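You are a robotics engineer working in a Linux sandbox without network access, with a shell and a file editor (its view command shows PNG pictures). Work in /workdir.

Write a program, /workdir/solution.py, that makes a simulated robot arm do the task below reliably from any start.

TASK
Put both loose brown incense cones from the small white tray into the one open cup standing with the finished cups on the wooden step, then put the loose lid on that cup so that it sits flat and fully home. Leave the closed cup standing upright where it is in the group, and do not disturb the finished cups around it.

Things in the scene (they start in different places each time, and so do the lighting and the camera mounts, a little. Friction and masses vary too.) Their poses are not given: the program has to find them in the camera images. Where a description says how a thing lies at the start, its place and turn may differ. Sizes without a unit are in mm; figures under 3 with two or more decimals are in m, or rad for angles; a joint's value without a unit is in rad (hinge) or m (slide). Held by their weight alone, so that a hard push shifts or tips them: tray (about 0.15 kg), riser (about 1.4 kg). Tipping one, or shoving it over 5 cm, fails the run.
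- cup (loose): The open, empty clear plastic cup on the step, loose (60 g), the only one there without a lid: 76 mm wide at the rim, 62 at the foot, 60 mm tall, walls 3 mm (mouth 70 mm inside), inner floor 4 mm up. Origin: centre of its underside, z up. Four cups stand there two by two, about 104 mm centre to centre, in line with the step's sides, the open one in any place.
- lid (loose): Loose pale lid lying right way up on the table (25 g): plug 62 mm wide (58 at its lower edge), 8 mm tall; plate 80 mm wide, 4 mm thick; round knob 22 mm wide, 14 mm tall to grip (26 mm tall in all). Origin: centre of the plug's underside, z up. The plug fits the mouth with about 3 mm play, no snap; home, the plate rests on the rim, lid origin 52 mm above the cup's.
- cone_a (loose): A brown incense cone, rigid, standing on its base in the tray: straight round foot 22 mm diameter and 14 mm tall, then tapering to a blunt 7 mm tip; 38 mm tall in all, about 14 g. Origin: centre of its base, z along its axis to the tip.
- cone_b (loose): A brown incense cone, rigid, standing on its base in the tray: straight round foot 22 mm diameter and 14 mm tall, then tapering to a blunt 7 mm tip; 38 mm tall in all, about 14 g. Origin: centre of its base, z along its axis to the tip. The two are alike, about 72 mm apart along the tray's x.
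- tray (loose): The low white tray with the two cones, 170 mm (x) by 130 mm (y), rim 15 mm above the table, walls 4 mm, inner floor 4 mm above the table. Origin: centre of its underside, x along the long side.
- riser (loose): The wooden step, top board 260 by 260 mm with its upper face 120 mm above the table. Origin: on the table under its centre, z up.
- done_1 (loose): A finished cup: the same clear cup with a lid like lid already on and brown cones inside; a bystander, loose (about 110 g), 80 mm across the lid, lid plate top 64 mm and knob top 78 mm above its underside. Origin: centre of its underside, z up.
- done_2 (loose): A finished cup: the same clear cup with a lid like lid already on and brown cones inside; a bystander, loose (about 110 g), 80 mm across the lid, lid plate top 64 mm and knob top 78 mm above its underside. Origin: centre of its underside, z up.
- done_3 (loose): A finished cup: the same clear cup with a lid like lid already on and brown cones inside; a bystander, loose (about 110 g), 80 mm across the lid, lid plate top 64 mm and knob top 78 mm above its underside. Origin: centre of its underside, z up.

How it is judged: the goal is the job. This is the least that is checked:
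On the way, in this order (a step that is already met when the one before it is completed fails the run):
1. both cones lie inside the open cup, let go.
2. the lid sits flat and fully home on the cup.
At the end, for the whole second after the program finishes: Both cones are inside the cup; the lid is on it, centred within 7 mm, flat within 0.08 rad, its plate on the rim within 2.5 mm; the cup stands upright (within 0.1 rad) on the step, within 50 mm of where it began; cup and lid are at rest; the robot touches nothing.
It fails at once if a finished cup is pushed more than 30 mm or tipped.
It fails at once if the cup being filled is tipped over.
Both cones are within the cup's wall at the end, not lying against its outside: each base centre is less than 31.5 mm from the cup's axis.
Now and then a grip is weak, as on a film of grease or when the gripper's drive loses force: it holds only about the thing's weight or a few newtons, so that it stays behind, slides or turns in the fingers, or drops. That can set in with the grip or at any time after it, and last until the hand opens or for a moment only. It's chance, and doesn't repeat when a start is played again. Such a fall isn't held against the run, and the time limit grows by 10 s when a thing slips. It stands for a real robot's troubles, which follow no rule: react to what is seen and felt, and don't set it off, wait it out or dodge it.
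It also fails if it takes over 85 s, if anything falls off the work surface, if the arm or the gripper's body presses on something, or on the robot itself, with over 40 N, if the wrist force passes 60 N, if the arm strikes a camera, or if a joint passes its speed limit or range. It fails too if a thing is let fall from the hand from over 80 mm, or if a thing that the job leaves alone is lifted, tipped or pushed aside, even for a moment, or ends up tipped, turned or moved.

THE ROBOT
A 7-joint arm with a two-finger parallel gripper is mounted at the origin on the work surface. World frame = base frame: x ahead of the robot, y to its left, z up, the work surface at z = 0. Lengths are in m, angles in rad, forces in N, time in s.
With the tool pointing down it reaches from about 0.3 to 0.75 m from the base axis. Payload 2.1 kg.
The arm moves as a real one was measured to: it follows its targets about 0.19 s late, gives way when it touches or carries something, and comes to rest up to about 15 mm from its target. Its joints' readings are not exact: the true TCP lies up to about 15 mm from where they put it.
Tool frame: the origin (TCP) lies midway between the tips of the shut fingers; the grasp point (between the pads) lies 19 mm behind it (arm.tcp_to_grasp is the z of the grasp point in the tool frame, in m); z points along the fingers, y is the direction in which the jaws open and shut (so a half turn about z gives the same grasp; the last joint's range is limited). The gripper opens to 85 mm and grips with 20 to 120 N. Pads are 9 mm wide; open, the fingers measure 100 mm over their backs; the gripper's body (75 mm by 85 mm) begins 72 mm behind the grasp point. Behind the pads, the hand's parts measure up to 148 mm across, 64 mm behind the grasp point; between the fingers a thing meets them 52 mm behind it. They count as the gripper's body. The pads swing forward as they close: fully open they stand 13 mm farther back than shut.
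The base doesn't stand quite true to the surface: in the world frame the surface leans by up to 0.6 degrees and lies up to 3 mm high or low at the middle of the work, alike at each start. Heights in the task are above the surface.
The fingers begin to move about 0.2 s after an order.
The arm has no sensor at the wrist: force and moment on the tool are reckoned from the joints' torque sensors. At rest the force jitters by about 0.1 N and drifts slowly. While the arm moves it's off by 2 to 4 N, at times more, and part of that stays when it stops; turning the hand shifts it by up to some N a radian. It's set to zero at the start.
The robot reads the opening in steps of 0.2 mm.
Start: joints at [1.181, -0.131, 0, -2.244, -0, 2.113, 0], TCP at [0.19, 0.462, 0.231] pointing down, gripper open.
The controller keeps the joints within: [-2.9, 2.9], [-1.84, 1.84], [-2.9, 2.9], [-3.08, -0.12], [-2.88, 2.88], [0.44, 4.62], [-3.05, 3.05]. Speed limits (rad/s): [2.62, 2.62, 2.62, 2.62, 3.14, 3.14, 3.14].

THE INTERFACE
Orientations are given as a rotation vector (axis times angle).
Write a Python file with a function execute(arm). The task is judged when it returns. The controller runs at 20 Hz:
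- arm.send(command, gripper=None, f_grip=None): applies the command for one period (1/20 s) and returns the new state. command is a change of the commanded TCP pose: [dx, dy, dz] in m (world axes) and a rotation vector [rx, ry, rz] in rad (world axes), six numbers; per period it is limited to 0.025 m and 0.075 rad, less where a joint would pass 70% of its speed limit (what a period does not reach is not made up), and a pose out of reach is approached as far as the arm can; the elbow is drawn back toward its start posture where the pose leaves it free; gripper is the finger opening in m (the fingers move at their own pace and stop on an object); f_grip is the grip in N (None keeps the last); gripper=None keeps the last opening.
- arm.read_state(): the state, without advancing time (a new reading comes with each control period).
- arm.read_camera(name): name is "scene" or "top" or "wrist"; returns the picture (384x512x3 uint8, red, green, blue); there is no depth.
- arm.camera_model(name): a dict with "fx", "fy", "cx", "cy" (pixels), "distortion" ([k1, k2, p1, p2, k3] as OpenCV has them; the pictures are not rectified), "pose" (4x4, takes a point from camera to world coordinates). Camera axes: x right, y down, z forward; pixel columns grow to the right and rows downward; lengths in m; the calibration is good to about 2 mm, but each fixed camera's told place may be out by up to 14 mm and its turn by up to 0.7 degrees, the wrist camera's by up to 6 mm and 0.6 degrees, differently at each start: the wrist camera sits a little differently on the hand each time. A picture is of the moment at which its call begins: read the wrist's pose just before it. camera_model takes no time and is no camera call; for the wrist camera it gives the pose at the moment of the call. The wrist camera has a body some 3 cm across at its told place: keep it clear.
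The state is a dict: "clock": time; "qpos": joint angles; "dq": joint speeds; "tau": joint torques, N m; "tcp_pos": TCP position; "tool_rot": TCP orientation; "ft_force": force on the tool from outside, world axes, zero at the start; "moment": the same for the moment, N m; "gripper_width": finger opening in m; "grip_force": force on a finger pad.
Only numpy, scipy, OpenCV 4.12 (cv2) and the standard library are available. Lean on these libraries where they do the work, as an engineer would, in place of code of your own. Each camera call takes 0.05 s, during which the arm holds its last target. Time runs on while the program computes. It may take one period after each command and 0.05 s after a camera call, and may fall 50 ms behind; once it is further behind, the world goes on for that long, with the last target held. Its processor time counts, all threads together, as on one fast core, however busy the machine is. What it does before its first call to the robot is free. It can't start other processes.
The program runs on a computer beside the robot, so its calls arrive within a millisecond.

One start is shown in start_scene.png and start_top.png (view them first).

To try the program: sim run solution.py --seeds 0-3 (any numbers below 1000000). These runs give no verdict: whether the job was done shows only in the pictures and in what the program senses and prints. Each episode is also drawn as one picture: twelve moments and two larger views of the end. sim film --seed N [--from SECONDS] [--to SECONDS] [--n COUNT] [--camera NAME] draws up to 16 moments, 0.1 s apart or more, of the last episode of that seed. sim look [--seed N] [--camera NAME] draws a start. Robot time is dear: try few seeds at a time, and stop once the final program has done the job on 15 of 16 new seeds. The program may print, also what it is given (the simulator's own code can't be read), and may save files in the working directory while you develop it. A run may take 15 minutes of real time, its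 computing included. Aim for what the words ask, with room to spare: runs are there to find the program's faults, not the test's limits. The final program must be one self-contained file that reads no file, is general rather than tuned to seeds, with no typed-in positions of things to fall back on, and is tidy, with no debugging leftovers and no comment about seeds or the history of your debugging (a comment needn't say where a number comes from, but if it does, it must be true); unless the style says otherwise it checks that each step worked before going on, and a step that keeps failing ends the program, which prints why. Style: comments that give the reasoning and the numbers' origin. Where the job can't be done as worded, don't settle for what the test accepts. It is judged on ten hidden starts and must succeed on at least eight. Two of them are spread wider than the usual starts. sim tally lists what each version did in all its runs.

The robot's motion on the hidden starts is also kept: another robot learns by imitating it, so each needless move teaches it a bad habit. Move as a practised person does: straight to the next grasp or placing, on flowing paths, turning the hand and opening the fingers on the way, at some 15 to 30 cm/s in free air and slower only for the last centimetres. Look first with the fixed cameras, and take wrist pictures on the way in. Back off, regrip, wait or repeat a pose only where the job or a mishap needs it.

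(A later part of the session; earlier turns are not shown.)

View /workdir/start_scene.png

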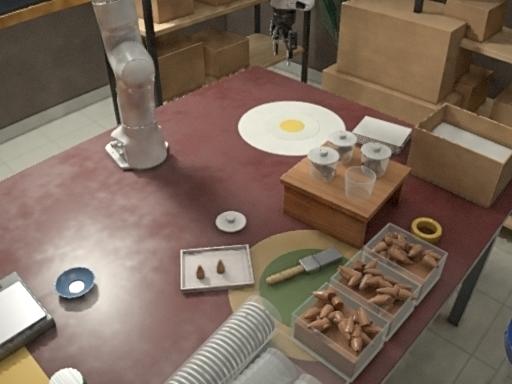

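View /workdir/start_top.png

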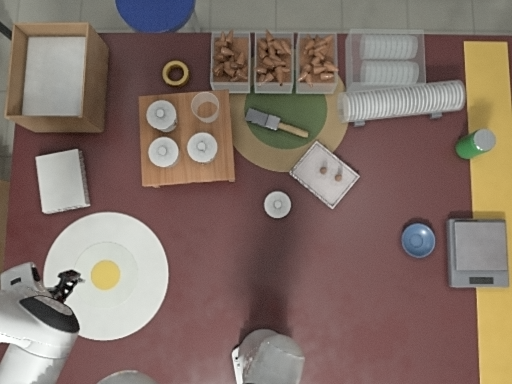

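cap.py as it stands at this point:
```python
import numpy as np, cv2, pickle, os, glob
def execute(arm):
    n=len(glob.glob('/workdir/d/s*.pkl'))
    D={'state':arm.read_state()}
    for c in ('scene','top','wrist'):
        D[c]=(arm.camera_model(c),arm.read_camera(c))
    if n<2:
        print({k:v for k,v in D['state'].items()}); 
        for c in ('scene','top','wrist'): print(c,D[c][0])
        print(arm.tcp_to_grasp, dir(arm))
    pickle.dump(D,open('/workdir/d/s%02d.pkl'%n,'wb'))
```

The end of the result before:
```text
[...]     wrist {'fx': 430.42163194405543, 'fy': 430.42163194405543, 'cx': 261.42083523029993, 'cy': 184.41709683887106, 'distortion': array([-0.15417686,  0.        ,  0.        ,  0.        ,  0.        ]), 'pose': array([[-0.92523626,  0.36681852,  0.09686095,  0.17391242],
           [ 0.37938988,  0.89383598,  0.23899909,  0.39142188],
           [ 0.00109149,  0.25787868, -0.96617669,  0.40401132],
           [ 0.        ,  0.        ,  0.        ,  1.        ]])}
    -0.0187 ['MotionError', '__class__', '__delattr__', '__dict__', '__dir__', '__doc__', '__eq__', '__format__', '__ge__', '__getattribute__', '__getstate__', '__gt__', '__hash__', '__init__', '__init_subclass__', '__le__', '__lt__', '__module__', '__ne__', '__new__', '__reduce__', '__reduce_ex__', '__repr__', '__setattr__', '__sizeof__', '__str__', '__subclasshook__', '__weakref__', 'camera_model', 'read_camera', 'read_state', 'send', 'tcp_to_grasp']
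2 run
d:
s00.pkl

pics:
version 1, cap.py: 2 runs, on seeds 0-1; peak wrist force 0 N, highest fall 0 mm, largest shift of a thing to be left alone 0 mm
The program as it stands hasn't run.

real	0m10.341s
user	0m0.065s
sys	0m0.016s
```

```bash
cd /workdir; rm d/*; cat > cap.py <<'E'
import numpy as np, pickle
def execute(arm):
    D={'state':arm.read_state()}
    for c in ('scene','top','wrist'):
        D[c]=(arm.camera_model(c),arm.read_camera(c))
    k='%06d'%(abs(D['top'][0]['pose'][0,3])*1e9%1e6)
    print(k)
    pickle.dump(D,open('/workdir/d/%s.pkl'%k,'wb'))
E
time sim run cap.py --seeds 0-23 > cap.log; python3 - <<'E'
import re,os
t=open('cap.log').read()
for s,k in re.findall(r'seed (\d+):.*?printed:\s+(\d+)',t,re.S):
    os.rename(f'd/{k}.pkl',f'd/s{int(s):03d}.pkl')
E
ls d pics; sim look --seed 3; python3 -c "import cv2,scipy,matplotlib"
```

```text
d:
s000.pkl
s001.pkl
s002.pkl
s003.pkl
s004.pkl
s005.pkl
s006.pkl
s007.pkl
s008.pkl
s009.pkl
s010.pkl
s011.pkl
s012.pkl
s013.pkl
s014.pkl
s015.pkl
s016.pkl
s017.pkl
s018.pkl
s019.pkl
s020.pkl
s021.pkl
s022.pkl
s023.pkl

pics:
picture: /workdir/pics/look_1.png

real	1m3.250s
user	0m0.033s
sys	0m0.026s
Traceback (most recent call last):
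  File "<string>", line 1, in <module>
    import cv2,scipy,matplotlib
ModuleNotFoundError: No module named 'matplotlib'
```

```bash
cd /workdir; cat > mont.py <<'E'
import pickle,cv2,numpy as np,glob
F=sorted(glob.glob('d/s*.pkl'))
for c in ('top','scene'):
  for j in range(2):
    ims=[]
    for f in F[j*12:j*12+12]:
        im=pickle.load(open(f,'rb'))[c][1][:,:,::-1].copy()
        cv2.putText(im,f[3:6],(5,20),0,.7,(0,255,255),2); ims.append(im)
    cv2.imwrite(f'pics/m_{c}{j}.png',np.vstack([np.hstack(ims[i:i+4]) for i in (0,4,8)]))
E
python3 mont.py
```

View /workdir/pics/m_top0.png

View /workdir/pics/m_top1.png

View /workdir/pics/m_scene0.png

View /workdir/pics/look_1.png

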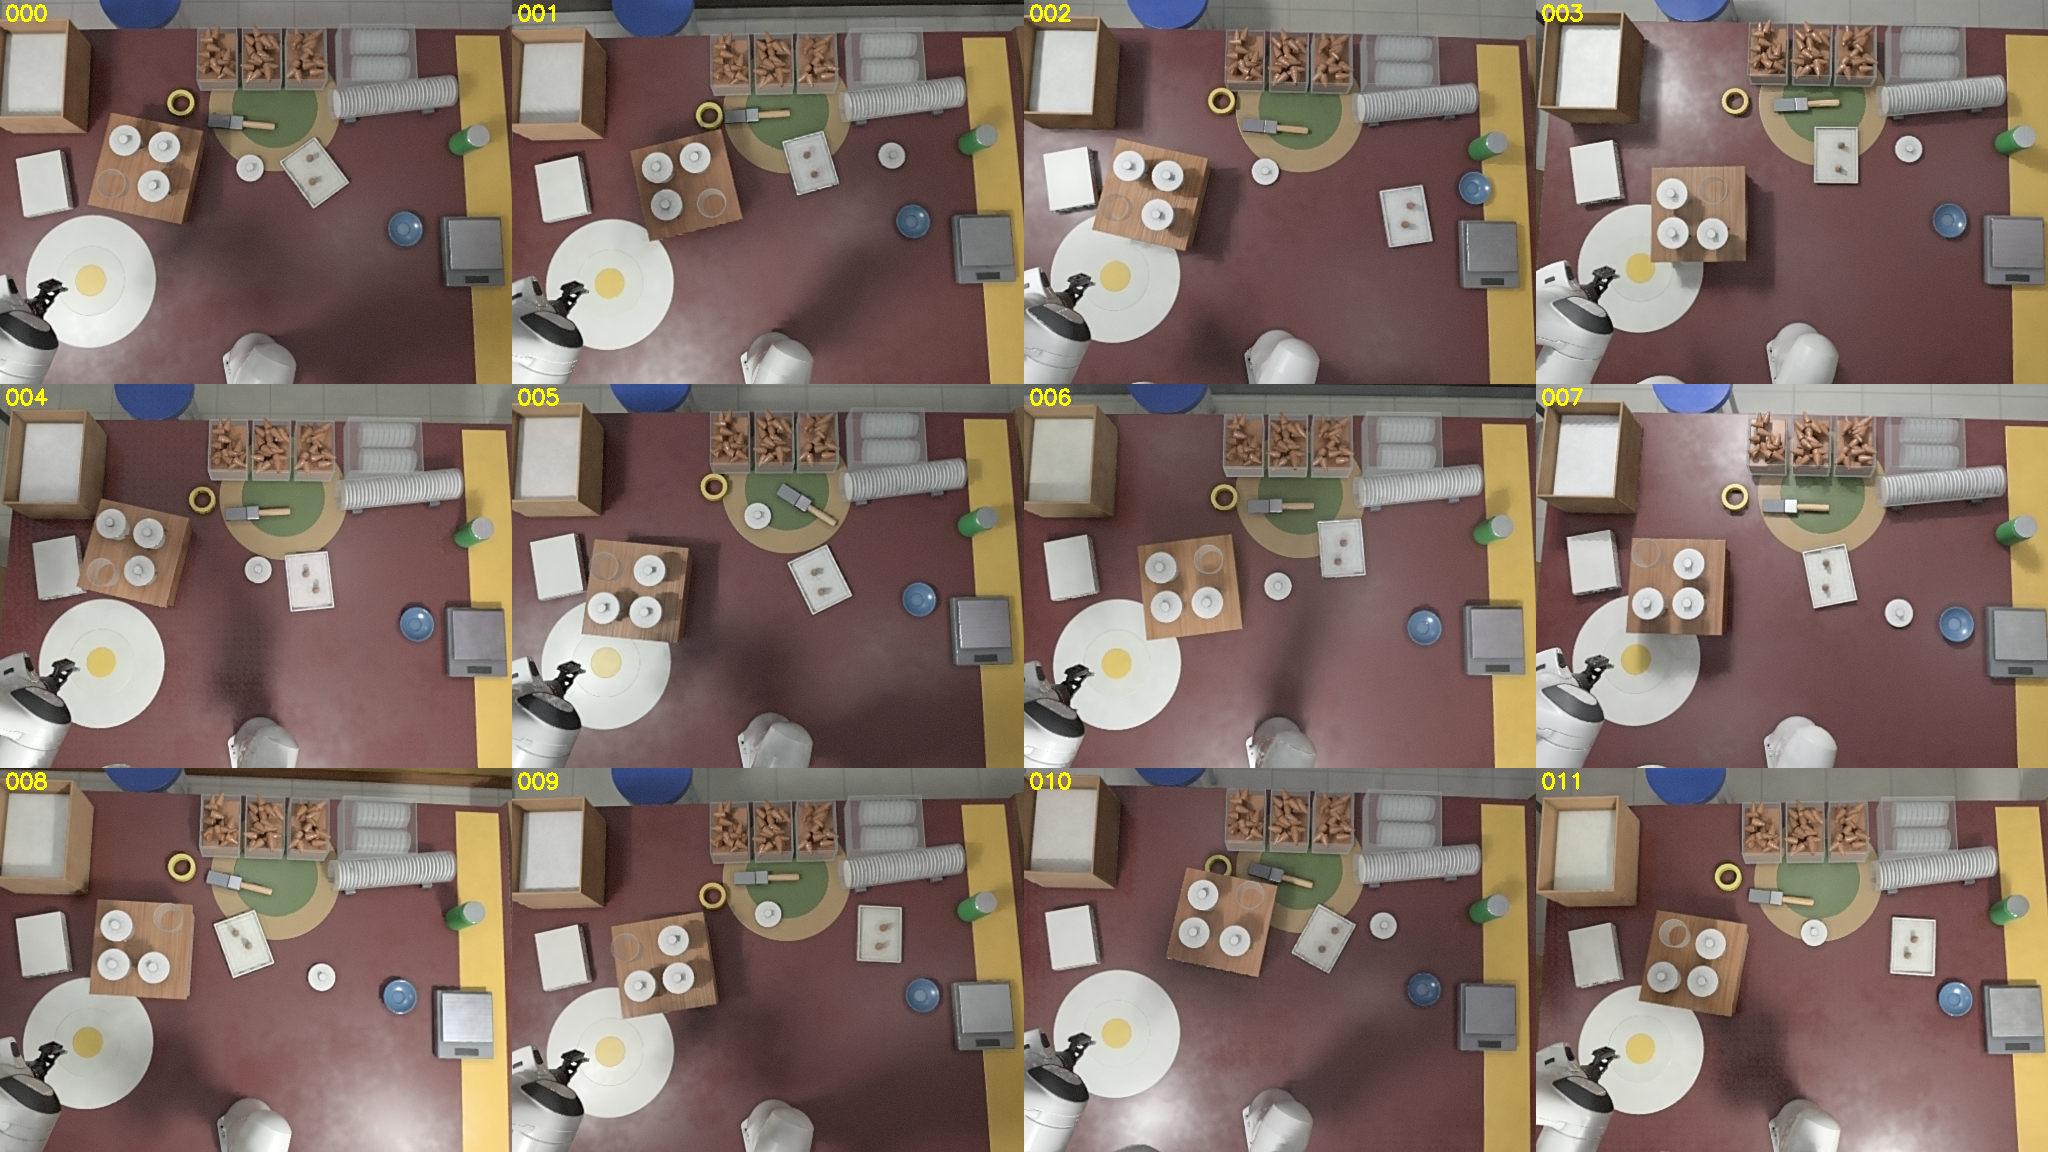

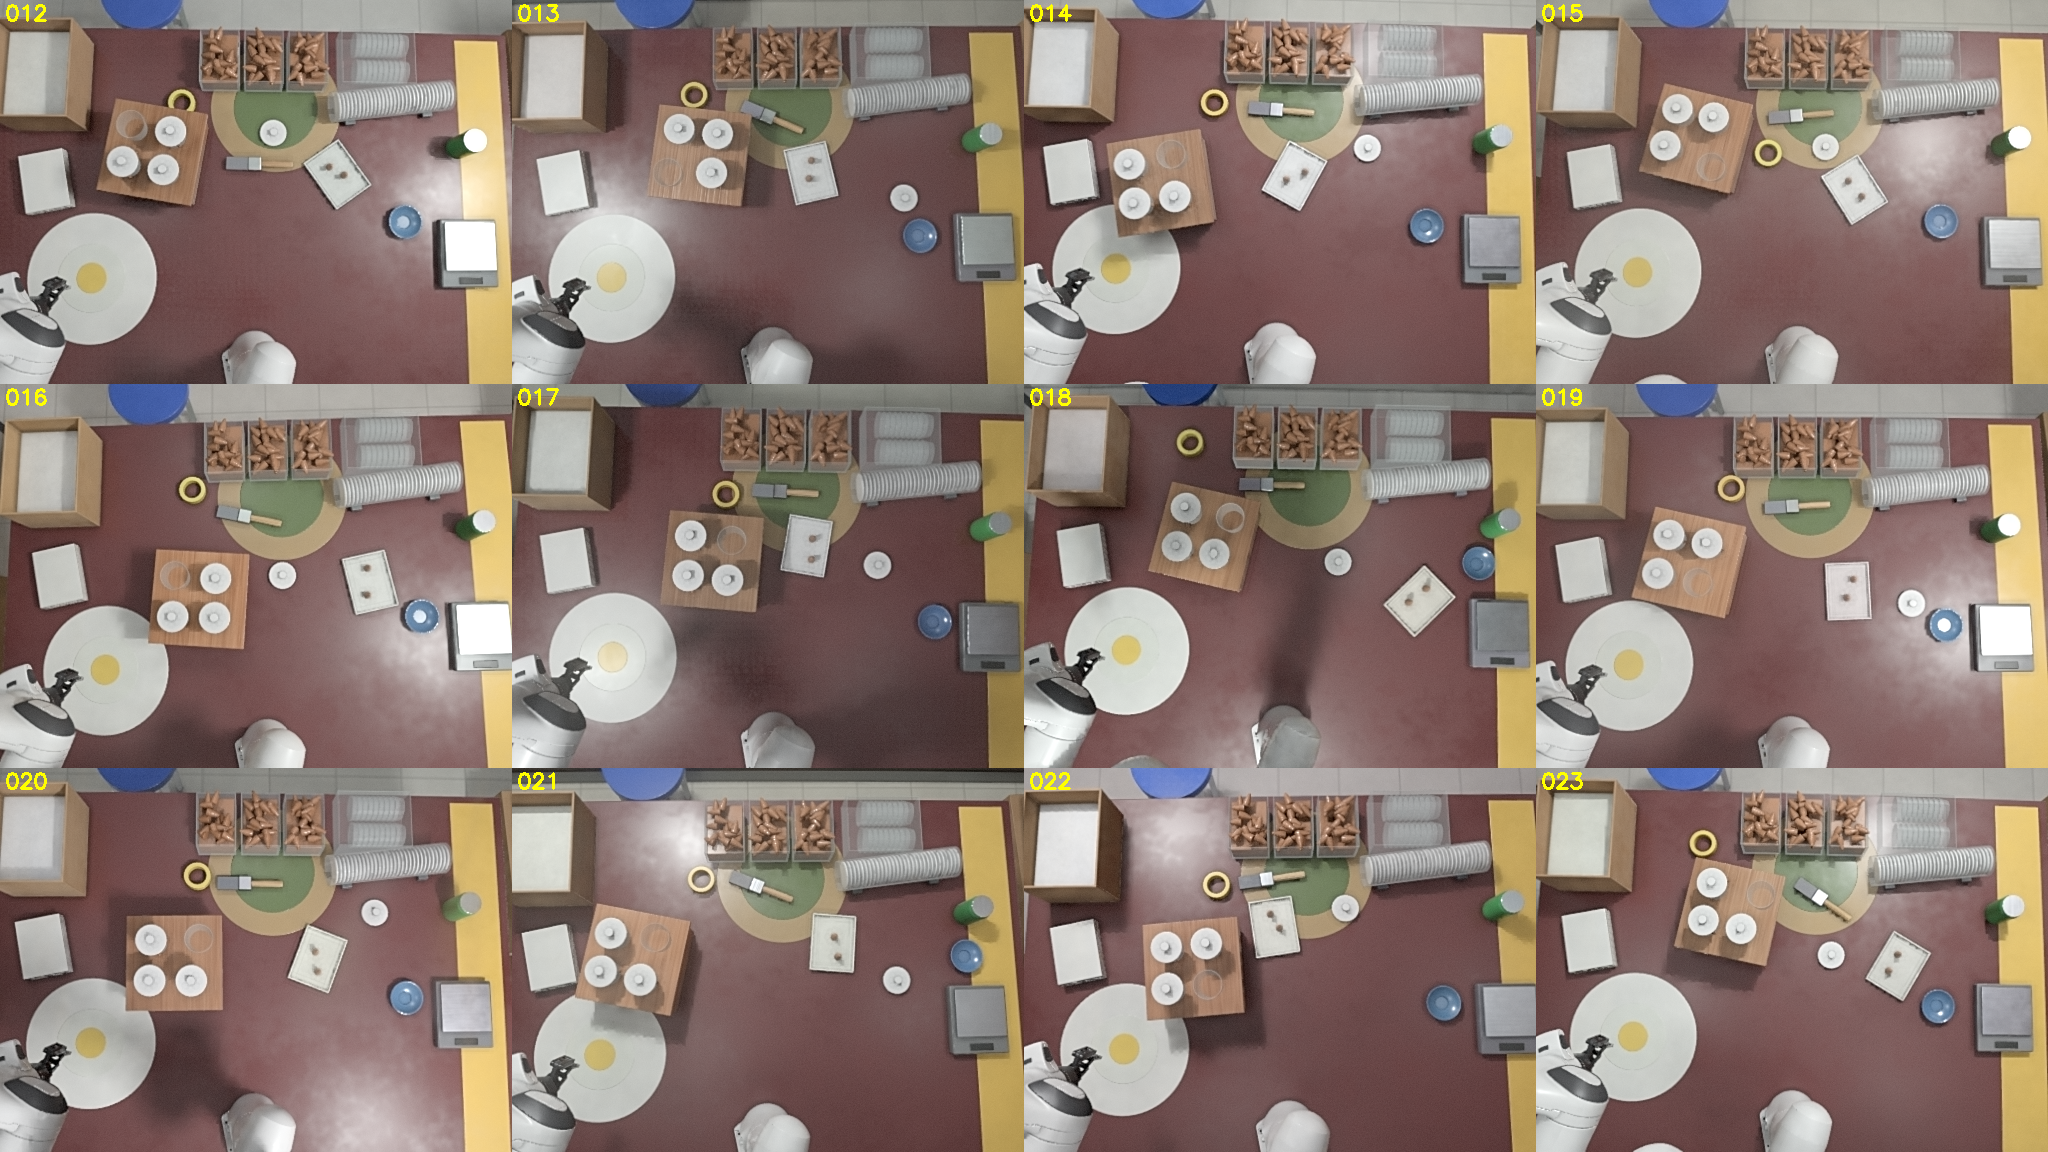

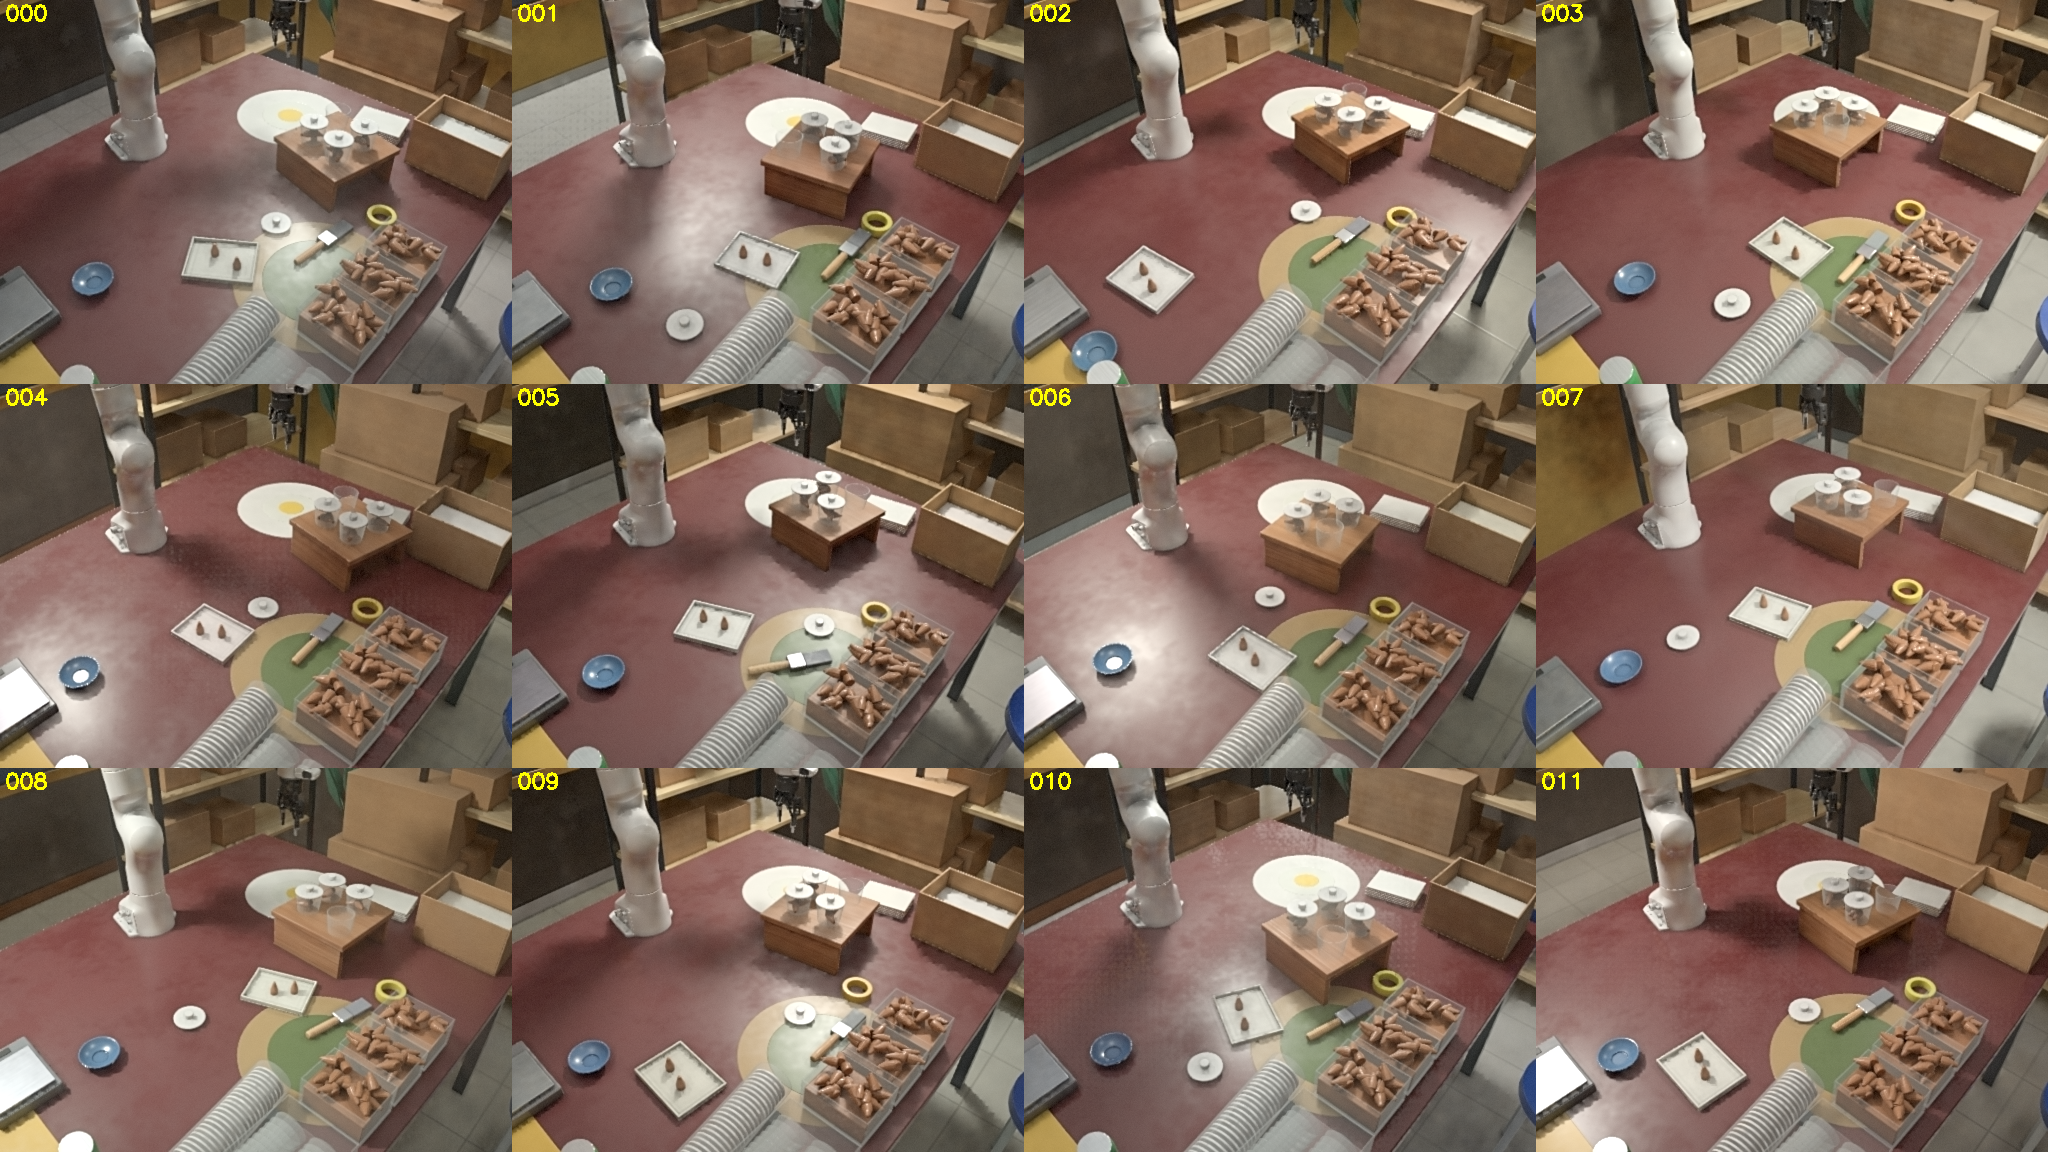

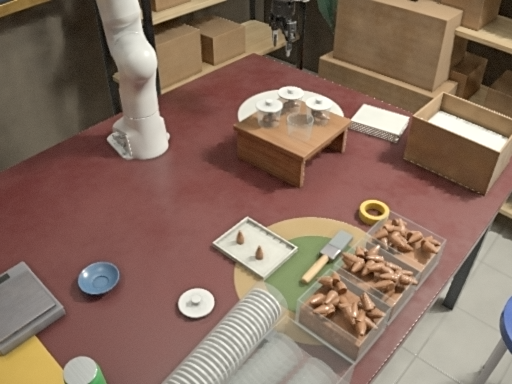

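```bash
cd /workdir; python3 - <<'E'
import pickle,cv2,numpy as np
ims=[pickle.load(open(f'd/s{s:03d}.pkl','rb')) for s in (0,13,18,21)]
a=np.hstack([d['wrist'][1] for d in ims])
b=np.hstack([cv2.resize(d['top'][1][80:272,60:316],None,fx=4,fy=4,interpolation=cv2.INTER_CUBIC) for d in ims[:2]])
cv2.imwrite('pics/a.png',np.vstack([a,b])[:,:,::-1])
from scipy.spatial.transform import Rotation as R
d=ims[0]; T=np.eye(4);T[:3,:3]=R.from_rotvec(d['state']['tool_rot']).as_matrix();T[:3,3]=d['state']['tcp_pos']
np.set_printoptions(precision=4,suppress=True)
print(T);print(np.linalg.inv(T)@d['wrist'][0]['pose'])
E
```

View /workdir/pics/a.png

```text
[[ 0.38    0.925  -0.0001  0.19  ]
 [ 0.925  -0.38   -0.0003  0.4624]
 [-0.0003  0.     -1.      0.2312]
 [ 0.      0.      0.      1.    ]]
[[-0.0007  0.9661  0.2582 -0.0718]
 [-1.     -0.0004 -0.0012  0.0121]
 [-0.0011 -0.2582  0.9661 -0.1728]
 [ 0.      0.      0.      1.    ]]
```

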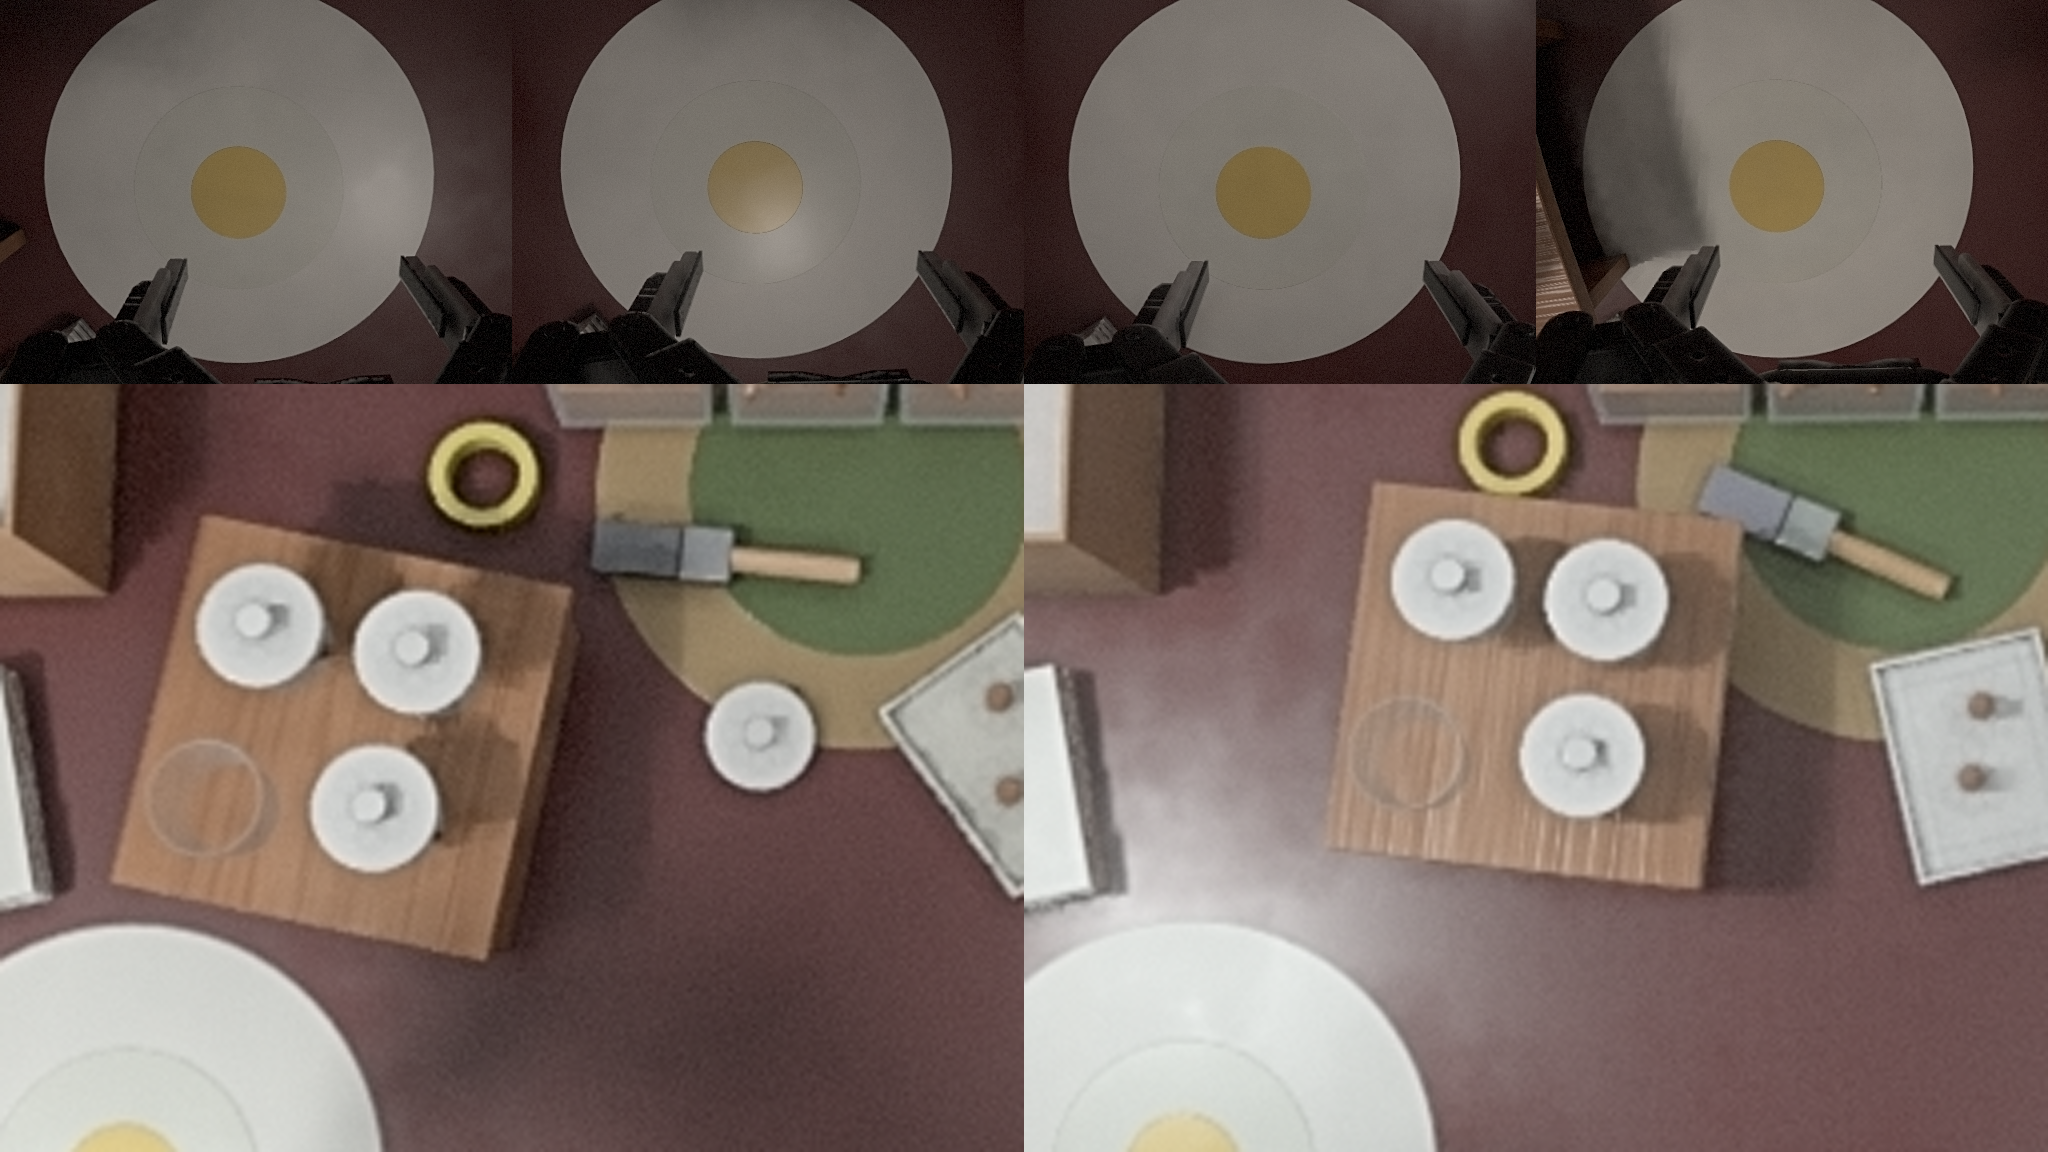

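```bash
cd /workdir; cat > vis.py <<'E'
import itertools
import cv2
import numpy as np
from scipy import ndimage
from scipy.spatial.transform import Rotation

class View:
    def __init__(self, image, model, pose=None):
        self.image = image
        self.f = np.array([model["fx"], model["fy"]])
        self.c = np.array([model["cx"], model["cy"]])
        self.K = np.array([[self.f[0], 0, self.c[0]], [0, self.f[1], self.c[1]], [0, 0, 1]])
        self.dist = np.asarray(model["distortion"], float)
        pose = model["pose"] if pose is None else pose
        self.R, self.eye = pose[:3, :3], pose[:3, 3]
    def project(self, points):
        p = (points - self.eye) @ self.R
        n = p[..., :2] / np.maximum(p[..., 2:], 1e-3)
        r2 = np.minimum(n[..., :1] ** 2 + n[..., 1:] ** 2, 1.2)
        return n * (1 + self.dist[0] * r2 + self.dist[1]*r2*r2) * self.f + self.c
    def on_plane(self, pixel, z):
        n = cv2.undistortPoints(np.asarray(pixel, float).reshape(-1, 1, 2), self.K, self.dist)[:, 0]
        ray = np.c_[n, np.ones(len(n))] @ self.R.T
        return (self.eye + ray * (z - self.eye[2]) / ray[:, 2:]).reshape(np.shape(pixel)[:-1] + (3,))
    def plan(self, xs, ys, z):
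        grid = np.stack(np.broadcast_arrays(xs[:, None], ys[None, :], z), -1)
        return cv2.remap(self.image, self.project(grid).astype(np.float32), None, cv2.INTER_LINEAR).astype(np.float32)

CELL=0.003
XS=np.arange(0.1,0.85,CELL); YS=np.arange(-0.7,0.7,CELL)
def ring_votes(f, r_in, r_out, cap, n=24):
    pad=int(r_out/CELL)+2
    g=cv2.copyMakeBorder(f,pad,pad,pad,pad,cv2.BORDER_REPLICATE)
    h,w=f.shape; s=np.zeros_like(f)
    for a in np.arange(n)*2*np.pi/n:
        d=np.array([np.cos(a),np.sin(a)])/CELL
        (i,j),(k,l)=np.rint(d*r_in).astype(int)+pad,np.rint(d*r_out).astype(int)+pad
        s+=np.clip(g[i:i+h,j:j+w]-g[k:k+h,l:l+w],-cap,cap)
    return s/(n*cap)
def peaks(s,n,apart):
    s=cv2.GaussianBlur(s,(0,0),1.0); out=[]
    for _ in range(n):
        i,j=np.unravel_index(s.argmax(),s.shape)
        out.append((np.array([XS[i],YS[j]]),s[i,j]))
        cv2.circle(s,(int(j),int(i)),int(apart/CELL),-9,-1)
    return out
def white(p): return np.minimum(np.minimum(p[...,0],p[...,1]),p[...,2])
E
cat > t1.py <<'E'
from vis import *
import pickle,glob,time
np.set_printoptions(precision=3,suppress=True,linewidth=200)
for f in sorted(glob.glob('d/s*.pkl')):
    D=pickle.load(open(f,'rb')); v=View(D['top'][1],D['top'][0]); sc=View(D['scene'][1],D['scene'][0])
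    t=time.time()
    hi=peaks(ring_votes(white(v.plan(XS,YS,.184)),.035,.045,50),6,.05)
    p=v.plan(XS,YS,.012)
    lo=peaks(ring_votes(white(p),.035,.045,50),6,.05)
    p=v.plan(XS,YS,.02)
    red=(p[...,0]-p[...,2])/(p.sum(2)+20)
    s=np.minimum(ring_votes(red,.004,.022,.1,12), ring_votes(-white(p),.004,.022,80,12))
    co=peaks(s,5,.025)
    print(f[3:6],'%.3f'%(time.time()-t))
    for L in (hi,lo,co): print('   ',' '.join('(%.3f %.3f)%.2f'%(*a,b) for a,b in L))
E
python3 t1.py
```

```text
000 0.129
    (0.586 0.233)0.95 (0.604 0.335)0.95 (0.487 0.260)0.93 (0.724 -0.490)0.61 (0.529 0.014)0.54 (0.460 0.509)0.47
    (0.556 0.017)0.95 (0.760 0.224)0.88 (0.796 -0.580)0.49 (0.514 0.296)0.48 (0.643 -0.676)0.48 (0.640 0.383)0.47
    (0.511 -0.166)0.76 (0.580 -0.160)0.76 (0.838 -0.025)0.65 (0.136 0.623)0.64 (0.766 0.236)0.64
001 0.110
    (0.523 0.308)0.95 (0.424 0.284)0.94 (0.544 0.209)0.93 (0.706 -0.466)0.59 (0.427 0.167)0.51 (0.541 -0.301)0.50
    (0.574 -0.352)0.94 (0.712 0.200)0.88 (0.559 0.362)0.50 (0.778 -0.550)0.48 (0.628 -0.646)0.48 (0.586 0.236)0.47
    (0.520 -0.115)0.76 (0.580 -0.094)0.72 (0.838 -0.118)0.65 (0.496 0.341)0.63 (0.565 0.296)0.58
002 0.106
    (0.508 0.299)0.95 (0.406 0.320)0.94 (0.532 0.401)0.94 (0.733 -0.490)0.55 (0.526 0.044)0.55 (0.706 0.542)0.48
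    (0.553 0.047)0.93 (0.772 0.188)0.85 (0.226 0.641)0.51 (0.805 -0.580)0.51 (0.757 0.617)0.50 (0.556 0.452)0.47
    (0.454 -0.394)0.87 (0.397 -0.376)0.85 (0.844 -0.022)0.80 (0.472 0.545)0.77 (0.781 0.197)0.72
003 0.113
    (0.433 0.332)0.94 (0.334 0.323)0.94 (0.334 0.221)0.93 (0.565 -0.283)0.62 (0.208 0.635)0.61 (0.727 -0.502)0.54
    (0.598 -0.331)0.94 (0.736 0.203)0.86 (0.646 -0.691)0.59 (0.796 -0.589)0.51 (0.739 0.605)0.51 (0.460 0.578)0.48
    (0.829 -0.031)0.87 (0.832 -0.205)0.75 (0.745 0.215)0.74 (0.847 0.125)0.72 (0.826 -0.124)0.69
004 0.111
    (0.568 0.302)0.94 (0.469 0.323)0.93 (0.595 0.401)0.91 (0.703 -0.484)0.65 (0.208 0.638)0.58 (0.472 0.014)0.47
    (0.496 0.017)0.94 (0.712 0.191)0.85 (0.625 -0.664)0.54 (0.757 -0.568)0.52 (0.487 0.368)0.49 (0.643 0.473)0.49
    (0.841 -0.010)0.66 (0.436 -0.154)0.66 (0.484 -0.124)0.60 (0.544 0.545)0.58 (0.823 0.023)0.57
005 0.119
    (0.367 0.314)0.94 (0.472 0.305)0.94 (0.379 0.419)0.93 (0.712 -0.484)0.62 (0.682 -0.235)0.48 (0.607 0.032)0.46
    (0.649 0.029)0.93 (0.742 0.161)0.82 (0.376 0.356)0.48 (0.382 0.488)0.48 (0.781 -0.577)0.47 (0.496 0.344)0.47
    (0.478 0.536)0.72 (0.418 -0.154)0.65 (0.475 -0.136)0.64 (0.826 -0.028)0.63 (0.364 0.419)0.62
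006 0.114
    (0.394 0.179)0.95 (0.382 0.284)0.95 (0.481 0.302)0.94 (0.724 -0.493)0.60 (0.439 0.002)0.55 (0.505 0.179)0.52
    (0.451 0.002)0.94 (0.718 0.170)0.82 (0.643 -0.682)0.54 (0.775 -0.580)0.49 (0.391 0.323)0.49 (0.403 0.215)0.48
    (0.370 0.383)0.64 (0.580 -0.193)0.63 (0.442 0.341)0.61 (0.298 0.371)0.59 (0.526 -0.175)0.58
007 0.118
    (0.373 0.383)0.95 (0.478 0.287)0.94 (0.379 0.281)0.94 (0.373 -0.250)0.57 (0.685 0.533)0.49 (0.721 -0.490)0.48
    (0.379 -0.292)0.95 (0.715 0.206)0.82 (0.799 -0.574)0.57 (0.649 -0.676)0.51 (0.439 -0.127)0.50 (0.739 0.614)0.50
    (0.730 0.200)0.85 (0.826 -0.115)0.76 (0.664 0.206)0.73 (0.829 -0.187)0.72 (0.835 -0.022)0.71
008 0.114
    (0.436 0.251)0.95 (0.442 0.353)0.94 (0.541 0.350)0.94 (0.421 -0.181)0.59 (0.724 -0.499)0.58 (0.700 0.188)0.50
    (0.430 -0.211)0.95 (0.757 0.218)0.85 (0.580 0.014)0.52 (0.640 -0.688)0.50 (0.463 0.578)0.49 (0.454 0.296)0.48
    (0.454 0.344)0.70 (0.832 -0.037)0.69 (0.511 0.410)0.66 (0.124 0.599)0.65 (0.520 0.011)0.60
009 0.116
    (0.418 0.344)0.94 (0.535 0.257)0.94 (0.436 0.245)0.94 (0.733 -0.487)0.60 (0.598 0.008)0.52 (0.229 0.644)0.51
    (0.637 0.005)0.93 (0.700 0.176)0.86 (0.802 -0.574)0.50 (0.433 0.389)0.49 (0.559 0.290)0.49 (0.658 -0.661)0.48
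    (0.580 -0.340)0.77 (0.526 -0.325)0.75 (0.847 -0.019)0.67 (0.439 0.335)0.61 (0.709 0.188)0.60
010 0.122
    (0.607 0.203)0.95 (0.490 0.116)0.94 (0.508 0.224)0.94 (0.718 -0.487)0.61 (0.538 -0.268)0.55 (0.454 0.509)0.46
    (0.565 -0.310)0.94 (0.628 -0.664)0.52 (0.733 0.194)0.50 (0.514 0.131)0.49 (0.766 -0.571)0.49 (0.652 0.233)0.48
    (0.544 -0.163)0.69 (0.586 0.245)0.61 (0.832 -0.232)0.60 (0.487 -0.127)0.60 (0.823 -0.022)0.57
011 0.124
    (0.493 0.233)0.95 (0.394 0.251)0.94 (0.406 0.356)0.93 (0.520 0.329)0.72 (0.709 -0.487)0.57 (0.520 -0.040)0.55
    (0.550 -0.046)0.93 (0.727 0.221)0.85 (0.757 -0.571)0.50 (0.523 0.275)0.49 (0.442 0.578)0.48 (0.400 0.284)0.47
    (0.526 -0.343)0.78 (0.478 -0.325)0.73 (0.460 0.281)0.66 (0.838 -0.016)0.62 (0.355 0.470)0.58
012 0.116
    (0.517 0.248)0.95 (0.538 0.353)0.95 (0.619 0.230)0.94 (0.718 -0.478)0.55 (0.616 -0.037)0.50 (0.697 0.641)0.48
    (0.658 -0.043)0.95 (0.637 -0.661)0.76 (0.754 0.233)0.61 (0.478 -0.238)0.50 (0.550 0.293)0.48 (0.571 0.608)0.48
    (0.826 -0.019)0.79 (0.682 -0.250)0.79 (0.553 -0.211)0.70 (0.529 -0.253)0.69 (0.709 -0.487)0.68
013 0.114
    (0.622 0.149)0.94 (0.637 0.251)0.93 (0.520 0.164)0.93 (0.214 0.650)0.68 (0.448 -0.334)0.64 (0.736 -0.487)0.58
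    (0.460 -0.388)0.95 (0.787 0.245)0.82 (0.655 -0.664)0.58 (0.805 -0.574)0.50 (0.754 0.629)0.48 (0.676 0.281)0.47
    (0.844 -0.016)0.69 (0.838 -0.106)0.63 (0.796 0.257)0.62 (0.577 -0.112)0.60 (0.523 -0.103)0.54
014 0.115
    (0.403 0.383)0.95 (0.502 0.401)0.94 (0.424 0.281)0.94 (0.445 0.521)0.49 (0.730 -0.475)0.49 (0.526 0.533)0.46
    (0.595 -0.247)0.93 (0.721 0.218)0.86 (0.646 -0.658)0.62 (0.793 -0.559)0.53 (0.448 -0.034)0.50 (0.454 0.596)0.49
    (0.826 -0.010)0.84 (0.823 -0.100)0.72 (0.736 0.221)0.67 (0.373 0.485)0.63 (0.403 0.374)0.62
015 0.112
    (0.667 0.335)0.95 (0.568 0.362)0.94 (0.646 0.239)0.94 (0.211 0.647)0.48 (0.571 -0.061)0.46 (0.529 0.530)0.46
    (0.607 -0.070)0.94 (0.586 0.104)0.81 (0.646 -0.664)0.68 (0.688 0.278)0.47 (0.712 0.392)0.47 (0.610 0.428)0.47
    (0.832 -0.019)0.63 (0.709 0.326)0.56 (0.829 0.089)0.56 (0.604 0.101)0.55 (0.718 -0.541)0.54
016 0.125
    (0.460 0.113)0.95 (0.358 0.119)0.95 (0.364 0.227)0.94 (0.715 -0.505)0.59 (0.460 -0.061)0.51 (0.199 0.638)0.50
    (0.481 -0.067)0.94 (0.757 0.203)0.88 (0.634 -0.691)0.65 (0.784 -0.589)0.51 (0.472 0.140)0.49 (0.364 0.146)0.49
    (0.817 -0.037)0.81 (0.826 -0.172)0.72 (0.499 -0.319)0.70 (0.418 -0.316)0.69 (0.814 -0.127)0.65
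017 0.110
    (0.430 0.137)0.95 (0.439 0.239)0.94 (0.541 0.236)0.94 (0.187 0.647)0.61 (0.709 -0.475)0.59 (0.475 -0.244)0.57
    (0.490 -0.286)0.94 (0.697 0.167)0.87 (0.598 -0.055)0.52 (0.772 -0.559)0.46 (0.445 0.149)0.46 (0.577 0.263)0.46
    (0.565 -0.094)0.63 (0.505 -0.091)0.62 (0.811 -0.013)0.55 (0.832 -0.124)0.54 (0.835 0.005)0.54
018 0.109
    (0.499 0.194)0.94 (0.517 0.293)0.94 (0.619 0.275)0.91 (0.592 0.155)0.65 (0.721 -0.478)0.61 (0.214 0.644)0.57
    (0.505 -0.142)0.93 (0.640 -0.658)0.54 (0.520 0.227)0.50 (0.535 0.335)0.50 (0.772 -0.562)0.50 (0.448 0.656)0.49
    (0.430 -0.400)0.76 (0.388 -0.349)0.71 (0.826 -0.016)0.67 (0.517 0.284)0.59 (0.772 0.146)0.56
019 0.102
    (0.583 0.329)0.95 (0.481 0.353)0.94 (0.562 0.230)0.94 (0.733 -0.469)0.58 (0.454 0.518)0.46 (0.367 -0.496)0.46
    (0.415 -0.346)0.92 (0.763 0.197)0.84 (0.655 -0.649)0.67 (0.595 0.272)0.51 (0.622 0.389)0.49 (0.502 0.419)0.48
    (0.835 -0.010)0.80 (0.832 -0.100)0.69 (0.484 -0.172)0.64 (0.592 0.320)0.58 (0.616 0.317)0.57
020 0.117
    (0.394 0.260)0.94 (0.394 0.155)0.93 (0.499 0.260)0.93 (0.577 -0.328)0.65 (0.727 -0.502)0.55 (0.529 0.518)0.47
    (0.610 -0.385)0.95 (0.721 0.161)0.81 (0.559 0.590)0.48 (0.406 0.182)0.47 (0.529 0.302)0.46 (0.643 -0.700)0.46
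    (0.121 0.587)0.66 (0.322 0.353)0.59 (0.829 -0.040)0.58 (0.460 0.299)0.58 (0.199 0.662)0.56
021 0.135
    (0.559 0.407)0.94 (0.460 0.431)0.93 (0.439 0.329)0.92 (0.424 -0.328)0.61 (0.739 -0.478)0.57 (0.709 0.551)0.48
    (0.430 -0.385)0.93 (0.751 0.197)0.65 (0.802 -0.565)0.53 (0.757 0.632)0.48 (0.595 -0.232)0.47 (0.583 0.461)0.47
    (0.505 -0.208)0.67 (0.565 -0.199)0.67 (0.841 -0.106)0.64 (0.772 0.200)0.58 (0.532 0.479)0.56
022 0.120
    (0.490 0.305)0.95 (0.499 0.203)0.94 (0.385 0.299)0.93 (0.583 -0.154)0.58 (0.712 -0.496)0.54 (0.499 0.044)0.49
    (0.625 -0.178)0.95 (0.706 0.209)0.80 (0.637 -0.682)0.58 (0.787 -0.580)0.54 (0.745 0.614)0.49 (0.511 0.350)0.49
    (0.715 0.221)0.79 (0.826 -0.028)0.77 (0.655 0.203)0.72 (0.823 -0.199)0.71 (0.823 -0.121)0.70
023 0.115
    (0.526 0.134)0.95 (0.547 0.233)0.95 (0.649 0.215)0.94 (0.460 -0.100)0.54 (0.196 0.620)0.49 (0.724 -0.499)0.48
    (0.475 -0.118)0.94 (0.820 0.278)0.68 (0.634 -0.688)0.62 (0.784 -0.586)0.54 (0.688 0.251)0.48 (0.547 0.161)0.48
    (0.829 -0.040)0.80 (0.427 -0.289)0.70 (0.835 0.278)0.66 (0.772 0.260)0.64 (0.478 -0.316)0.64
```

```bash
cd /workdir; cat >> vis.py <<'E'
def tint(p):
    return (p[...,0]-np.minimum(p[...,1],p[...,2]))/(p[...,0]+p[...,1]+p[...,2]+20)
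def ring_kernel(r):
    n=int(r/CELL)+1; k=np.zeros((2*n+1,2*n+1),np.uint8); cv2.circle(k,(n,n),int(round(r/CELL)),1,1); return k
def survey(v):
    def lids(z,n):
        p=v.plan(XS,YS,z)
        s=ring_votes(white(p),.035,.045,50)
        s-=4*cv2.blur(np.abs(tint(p)),(17,17))
        return peaks(s,n,.05)
    hi=lids(.184,4); lo=lids(.012,2)
    p=v.plan(XS,YS,.018); t=cv2.GaussianBlur(tint(p),(0,0),1.0)
    k=ring_kernel(.027)
    s=(t-cv2.dilate(t,k))*np.clip(cv2.filter2D(white(p),-1,k/k.sum())/140,0,1)**2
    return hi,lo,peaks(s,4,.025)
E
cat > t1.py <<'E'
from vis import *
import pickle,glob,time
for f in sorted(glob.glob('d/s*.pkl')):
    D=pickle.load(open(f,'rb')); v=View(D['top'][1],D['top'][0])
    t=time.time(); r=survey(v)
    print(f[3:6],'%.3f'%(time.time()-t), ' | '.join(' '.join('%.2f'%b for a,b in L) for L in r[:2]),'|',' '.join('%.3f'%b for a,b in r[2]),'%.3f'%np.linalg.norm(r[2][0][0]-r[2][1][0]), np.round(sorted(np.linalg.norm(a[0]-b[0]) for a,b in itertools.combinations(r[0][:3],2)),3))
E
python3 t1.py
```

```text
000 0.159 0.95 0.94 0.93 0.60 | 0.94 0.48 | 0.074 0.073 0.051 0.030 0.072 [0.103 0.104 0.139]
001 0.128 0.94 0.93 0.93 0.59 | 0.93 0.49 | 0.072 0.070 0.029 0.025 0.064 [0.101 0.102 0.142]
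002 0.115 0.93 0.92 0.92 0.54 | 0.92 0.51 | 0.099 0.085 0.082 0.079 0.936 [0.104 0.105 0.15 ]
003 0.148 0.94 0.93 0.92 0.60 | 0.93 0.56 | 0.065 0.065 0.043 0.030 0.072 [0.099 0.102 0.149]
004 0.138 0.93 0.92 0.90 0.64 | 0.93 0.52 | 0.088 0.063 0.058 0.034 0.433 [0.101 0.103 0.148]
005 0.175 0.92 0.92 0.91 0.60 | 0.92 0.46 | 0.065 0.064 0.062 0.029 0.689 [0.105 0.106 0.147]
006 0.144 0.94 0.94 0.94 0.59 | 0.93 0.51 | 0.061 0.057 0.019 0.019 0.060 [0.101 0.106 0.151]
007 0.138 0.94 0.93 0.93 0.55 | 0.94 0.56 | 0.064 0.056 0.052 0.050 0.344 [0.099 0.102 0.142]
008 0.143 0.94 0.94 0.93 0.57 | 0.94 0.47 | 0.057 0.055 0.046 0.025 0.053 [0.099 0.102 0.144]
009 0.150 0.93 0.92 0.92 0.57 | 0.91 0.48 | 0.085 0.083 0.028 0.025 0.060 [0.1   0.101 0.146]
010 0.134 0.94 0.94 0.93 0.61 | 0.94 0.48 | 0.067 0.058 0.030 0.022 0.067 [0.101 0.109 0.146]
011 0.213 0.93 0.91 0.89 0.55 | 0.91 0.48 | 0.075 0.071 0.049 0.011 0.052 [0.101 0.106 0.151]
012 0.153 0.95 0.94 0.93 0.55 | 0.94 0.75 | 0.069 0.065 0.058 0.044 0.048 [0.104 0.107 0.147]
013 0.149 0.93 0.92 0.92 0.66 | 0.93 0.53 | 0.058 0.052 0.029 0.022 0.055 [0.103 0.103 0.146]
014 0.124 0.93 0.93 0.92 0.48 | 0.92 0.56 | 0.050 0.049 0.046 0.029 0.336 [0.101 0.104 0.143]
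015 0.128 0.93 0.93 0.92 0.47 | 0.92 0.67 | 0.052 0.046 0.026 0.019 0.062 [0.098 0.103 0.146]
016 0.104 0.95 0.94 0.94 0.58 | 0.93 0.63 | 0.067 0.067 0.018 0.018 0.081 [0.102 0.108 0.149]
017 0.143 0.93 0.93 0.93 0.59 | 0.93 0.52 | 0.061 0.060 0.012 0.011 0.060 [0.102 0.102 0.149]
018 0.140 0.93 0.93 0.90 0.59 | 0.92 0.49 | 0.072 0.068 0.014 0.010 0.066 [0.101 0.104 0.145]
019 0.151 0.95 0.94 0.94 0.57 | 0.92 0.66 | 0.061 0.054 0.053 0.035 0.389 [0.101 0.105 0.147]
020 0.129 0.93 0.93 0.93 0.64 | 0.94 0.46 | 0.053 0.052 0.039 0.020 0.060 [0.105 0.105 0.148]
021 0.149 0.94 0.92 0.92 0.60 | 0.92 0.52 | 0.065 0.064 0.022 0.021 0.061 [0.102 0.104 0.143]
022 0.133 0.94 0.94 0.93 0.57 | 0.94 0.53 | 0.058 0.055 0.031 0.022 0.048 [0.102 0.105 0.149]
023 0.179 0.94 0.94 0.93 0.53 | 0.93 0.60 | 0.066 0.062 0.053 0.035 0.057 [0.101 0.104 0.147]
```

```bash
cd /workdir; cat vis.py > exp1.py; cat >> exp1.py <<'E'
import pickle
def execute(arm):
    m=arm.camera_model('top'); v=View(arm.read_camera('top'),m)
    key='%06d'%(abs(m['pose'][0,3])*1e9%1e6); print(key)
    hi,lo,co=survey(v)
    L=[a for a,b in hi[:3]]
    i=int(np.argmax([np.linalg.norm(L[(k+1)%3]-L[(k+2)%3]) for k in range(3)]))
    cup=sum(L)-2*L[i]; lid=lo[0][0]; cone=co[0][0]
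    s=arm.read_state(); cmd=s['tcp_pos'].copy(); R=Rotation.from_rotvec(s['tool_rot']).as_matrix(); yaw=np.arctan2(R[1,0],R[0,0])
    log=[];pics=[]
    def pic(tag):
        st=arm.read_state(); m=arm.camera_model('wrist'); pics.append((tag,st,m,arm.read_camera('wrist')))
    def go(p,T,g,tag,hold=0,every=0):
        nonlocal cmd,yaw
        p=np.array(p); p0=cmd.copy(); y0=yaw; y1=np.arctan2(p[1],p[0]); n=int(T*20)
        for k in range(1,n+1+hold):
            u=min(k/n,1); u=u**3*(10-15*u+6*u*u)
            q=p0+(p-p0)*u; y=y0+(y1-y0)*u
            st=arm.send(np.r_[q-cmd,0,0,y-yaw],gripper=g); cmd=q; yaw=y; log.append((cmd.copy(),yaw,st))
            if every and k%every==0: pic(tag+'m')
        if hold: pic(tag)
    go([*cone,.25],3.5,.045,'conehi',0,10)
    go([*cone,.10],1.2,.045,'cone10',10,6)
    go([*cone,.06],.6,.045,'cone6',12)
    go([*cone,.28],1.4,.022,'up')
    go([*cup,.28],2.2,.022,'cup28',10,11)
    go([*cup,.22],.8,.022,'cup22',12,8)
    pics.append(('scene',arm.read_state(),arm.camera_model('scene'),arm.read_camera('scene')))
    go([*cup,.28],.6,.045,'up')
    go([*lid,.25],2.2,.045,'lidhi')
    go([*lid,.10],1.2,.045,'lid10',10,8)
    go([*lid,.05],.7,.045,'lid5',12)
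    pickle.dump(dict(log=log,pics=pics,cup=cup,lid=lid,cone=cone,L=L),open('/workdir/d/e%s.pkl'%key,'wb'))
E
cat > ren.py <<'E'
import re,os,sys
t=open(sys.argv[1]).read();p=sys.argv[2]
for s,k in re.findall(r'seed (\d+):.*?printed:\s+(\d+)',t,re.S):
    if os.path.exists(f'd/{p}{k}.pkl'): os.rename(f'd/{p}{k}.pkl',f'd/{p}_{int(s)}.pkl')
E
time sim run exp1.py --seeds 0,1,13 | tee e.log; python3 ren.py e.log e; ls d/e*
```

```text
seed 0: ran (20.55 s)
  peaks (forces smoothed over 0.04 s; joint_speed as a share of its limit): {'wrist_N': 1.91, 'joint_speed': 0.25}
  printed:
    560626
seed 1: ran (20.55 s)
  peaks (forces smoothed over 0.04 s; joint_speed as a share of its limit): {'wrist_N': 1.68, 'joint_speed': 0.3}
  printed:
    298456
seed 13: ran (20.55 s)
  peaks (forces smoothed over 0.04 s; joint_speed as a share of its limit): {'wrist_N': 1.58, 'joint_speed': 0.22}
  printed:
    744386
seed 0 drawn, picture: /workdir/pics/film_29_0.png
seed 1 drawn, picture: /workdir/pics/film_29_1.png
seed 13 drawn, picture: /workdir/pics/film_29_13.png
3 run
d/e_0.pkl
d/e_1.pkl
d/e_13.pkl

real	1m19.642s
user	0m0.094s
sys	0m0.037s
```

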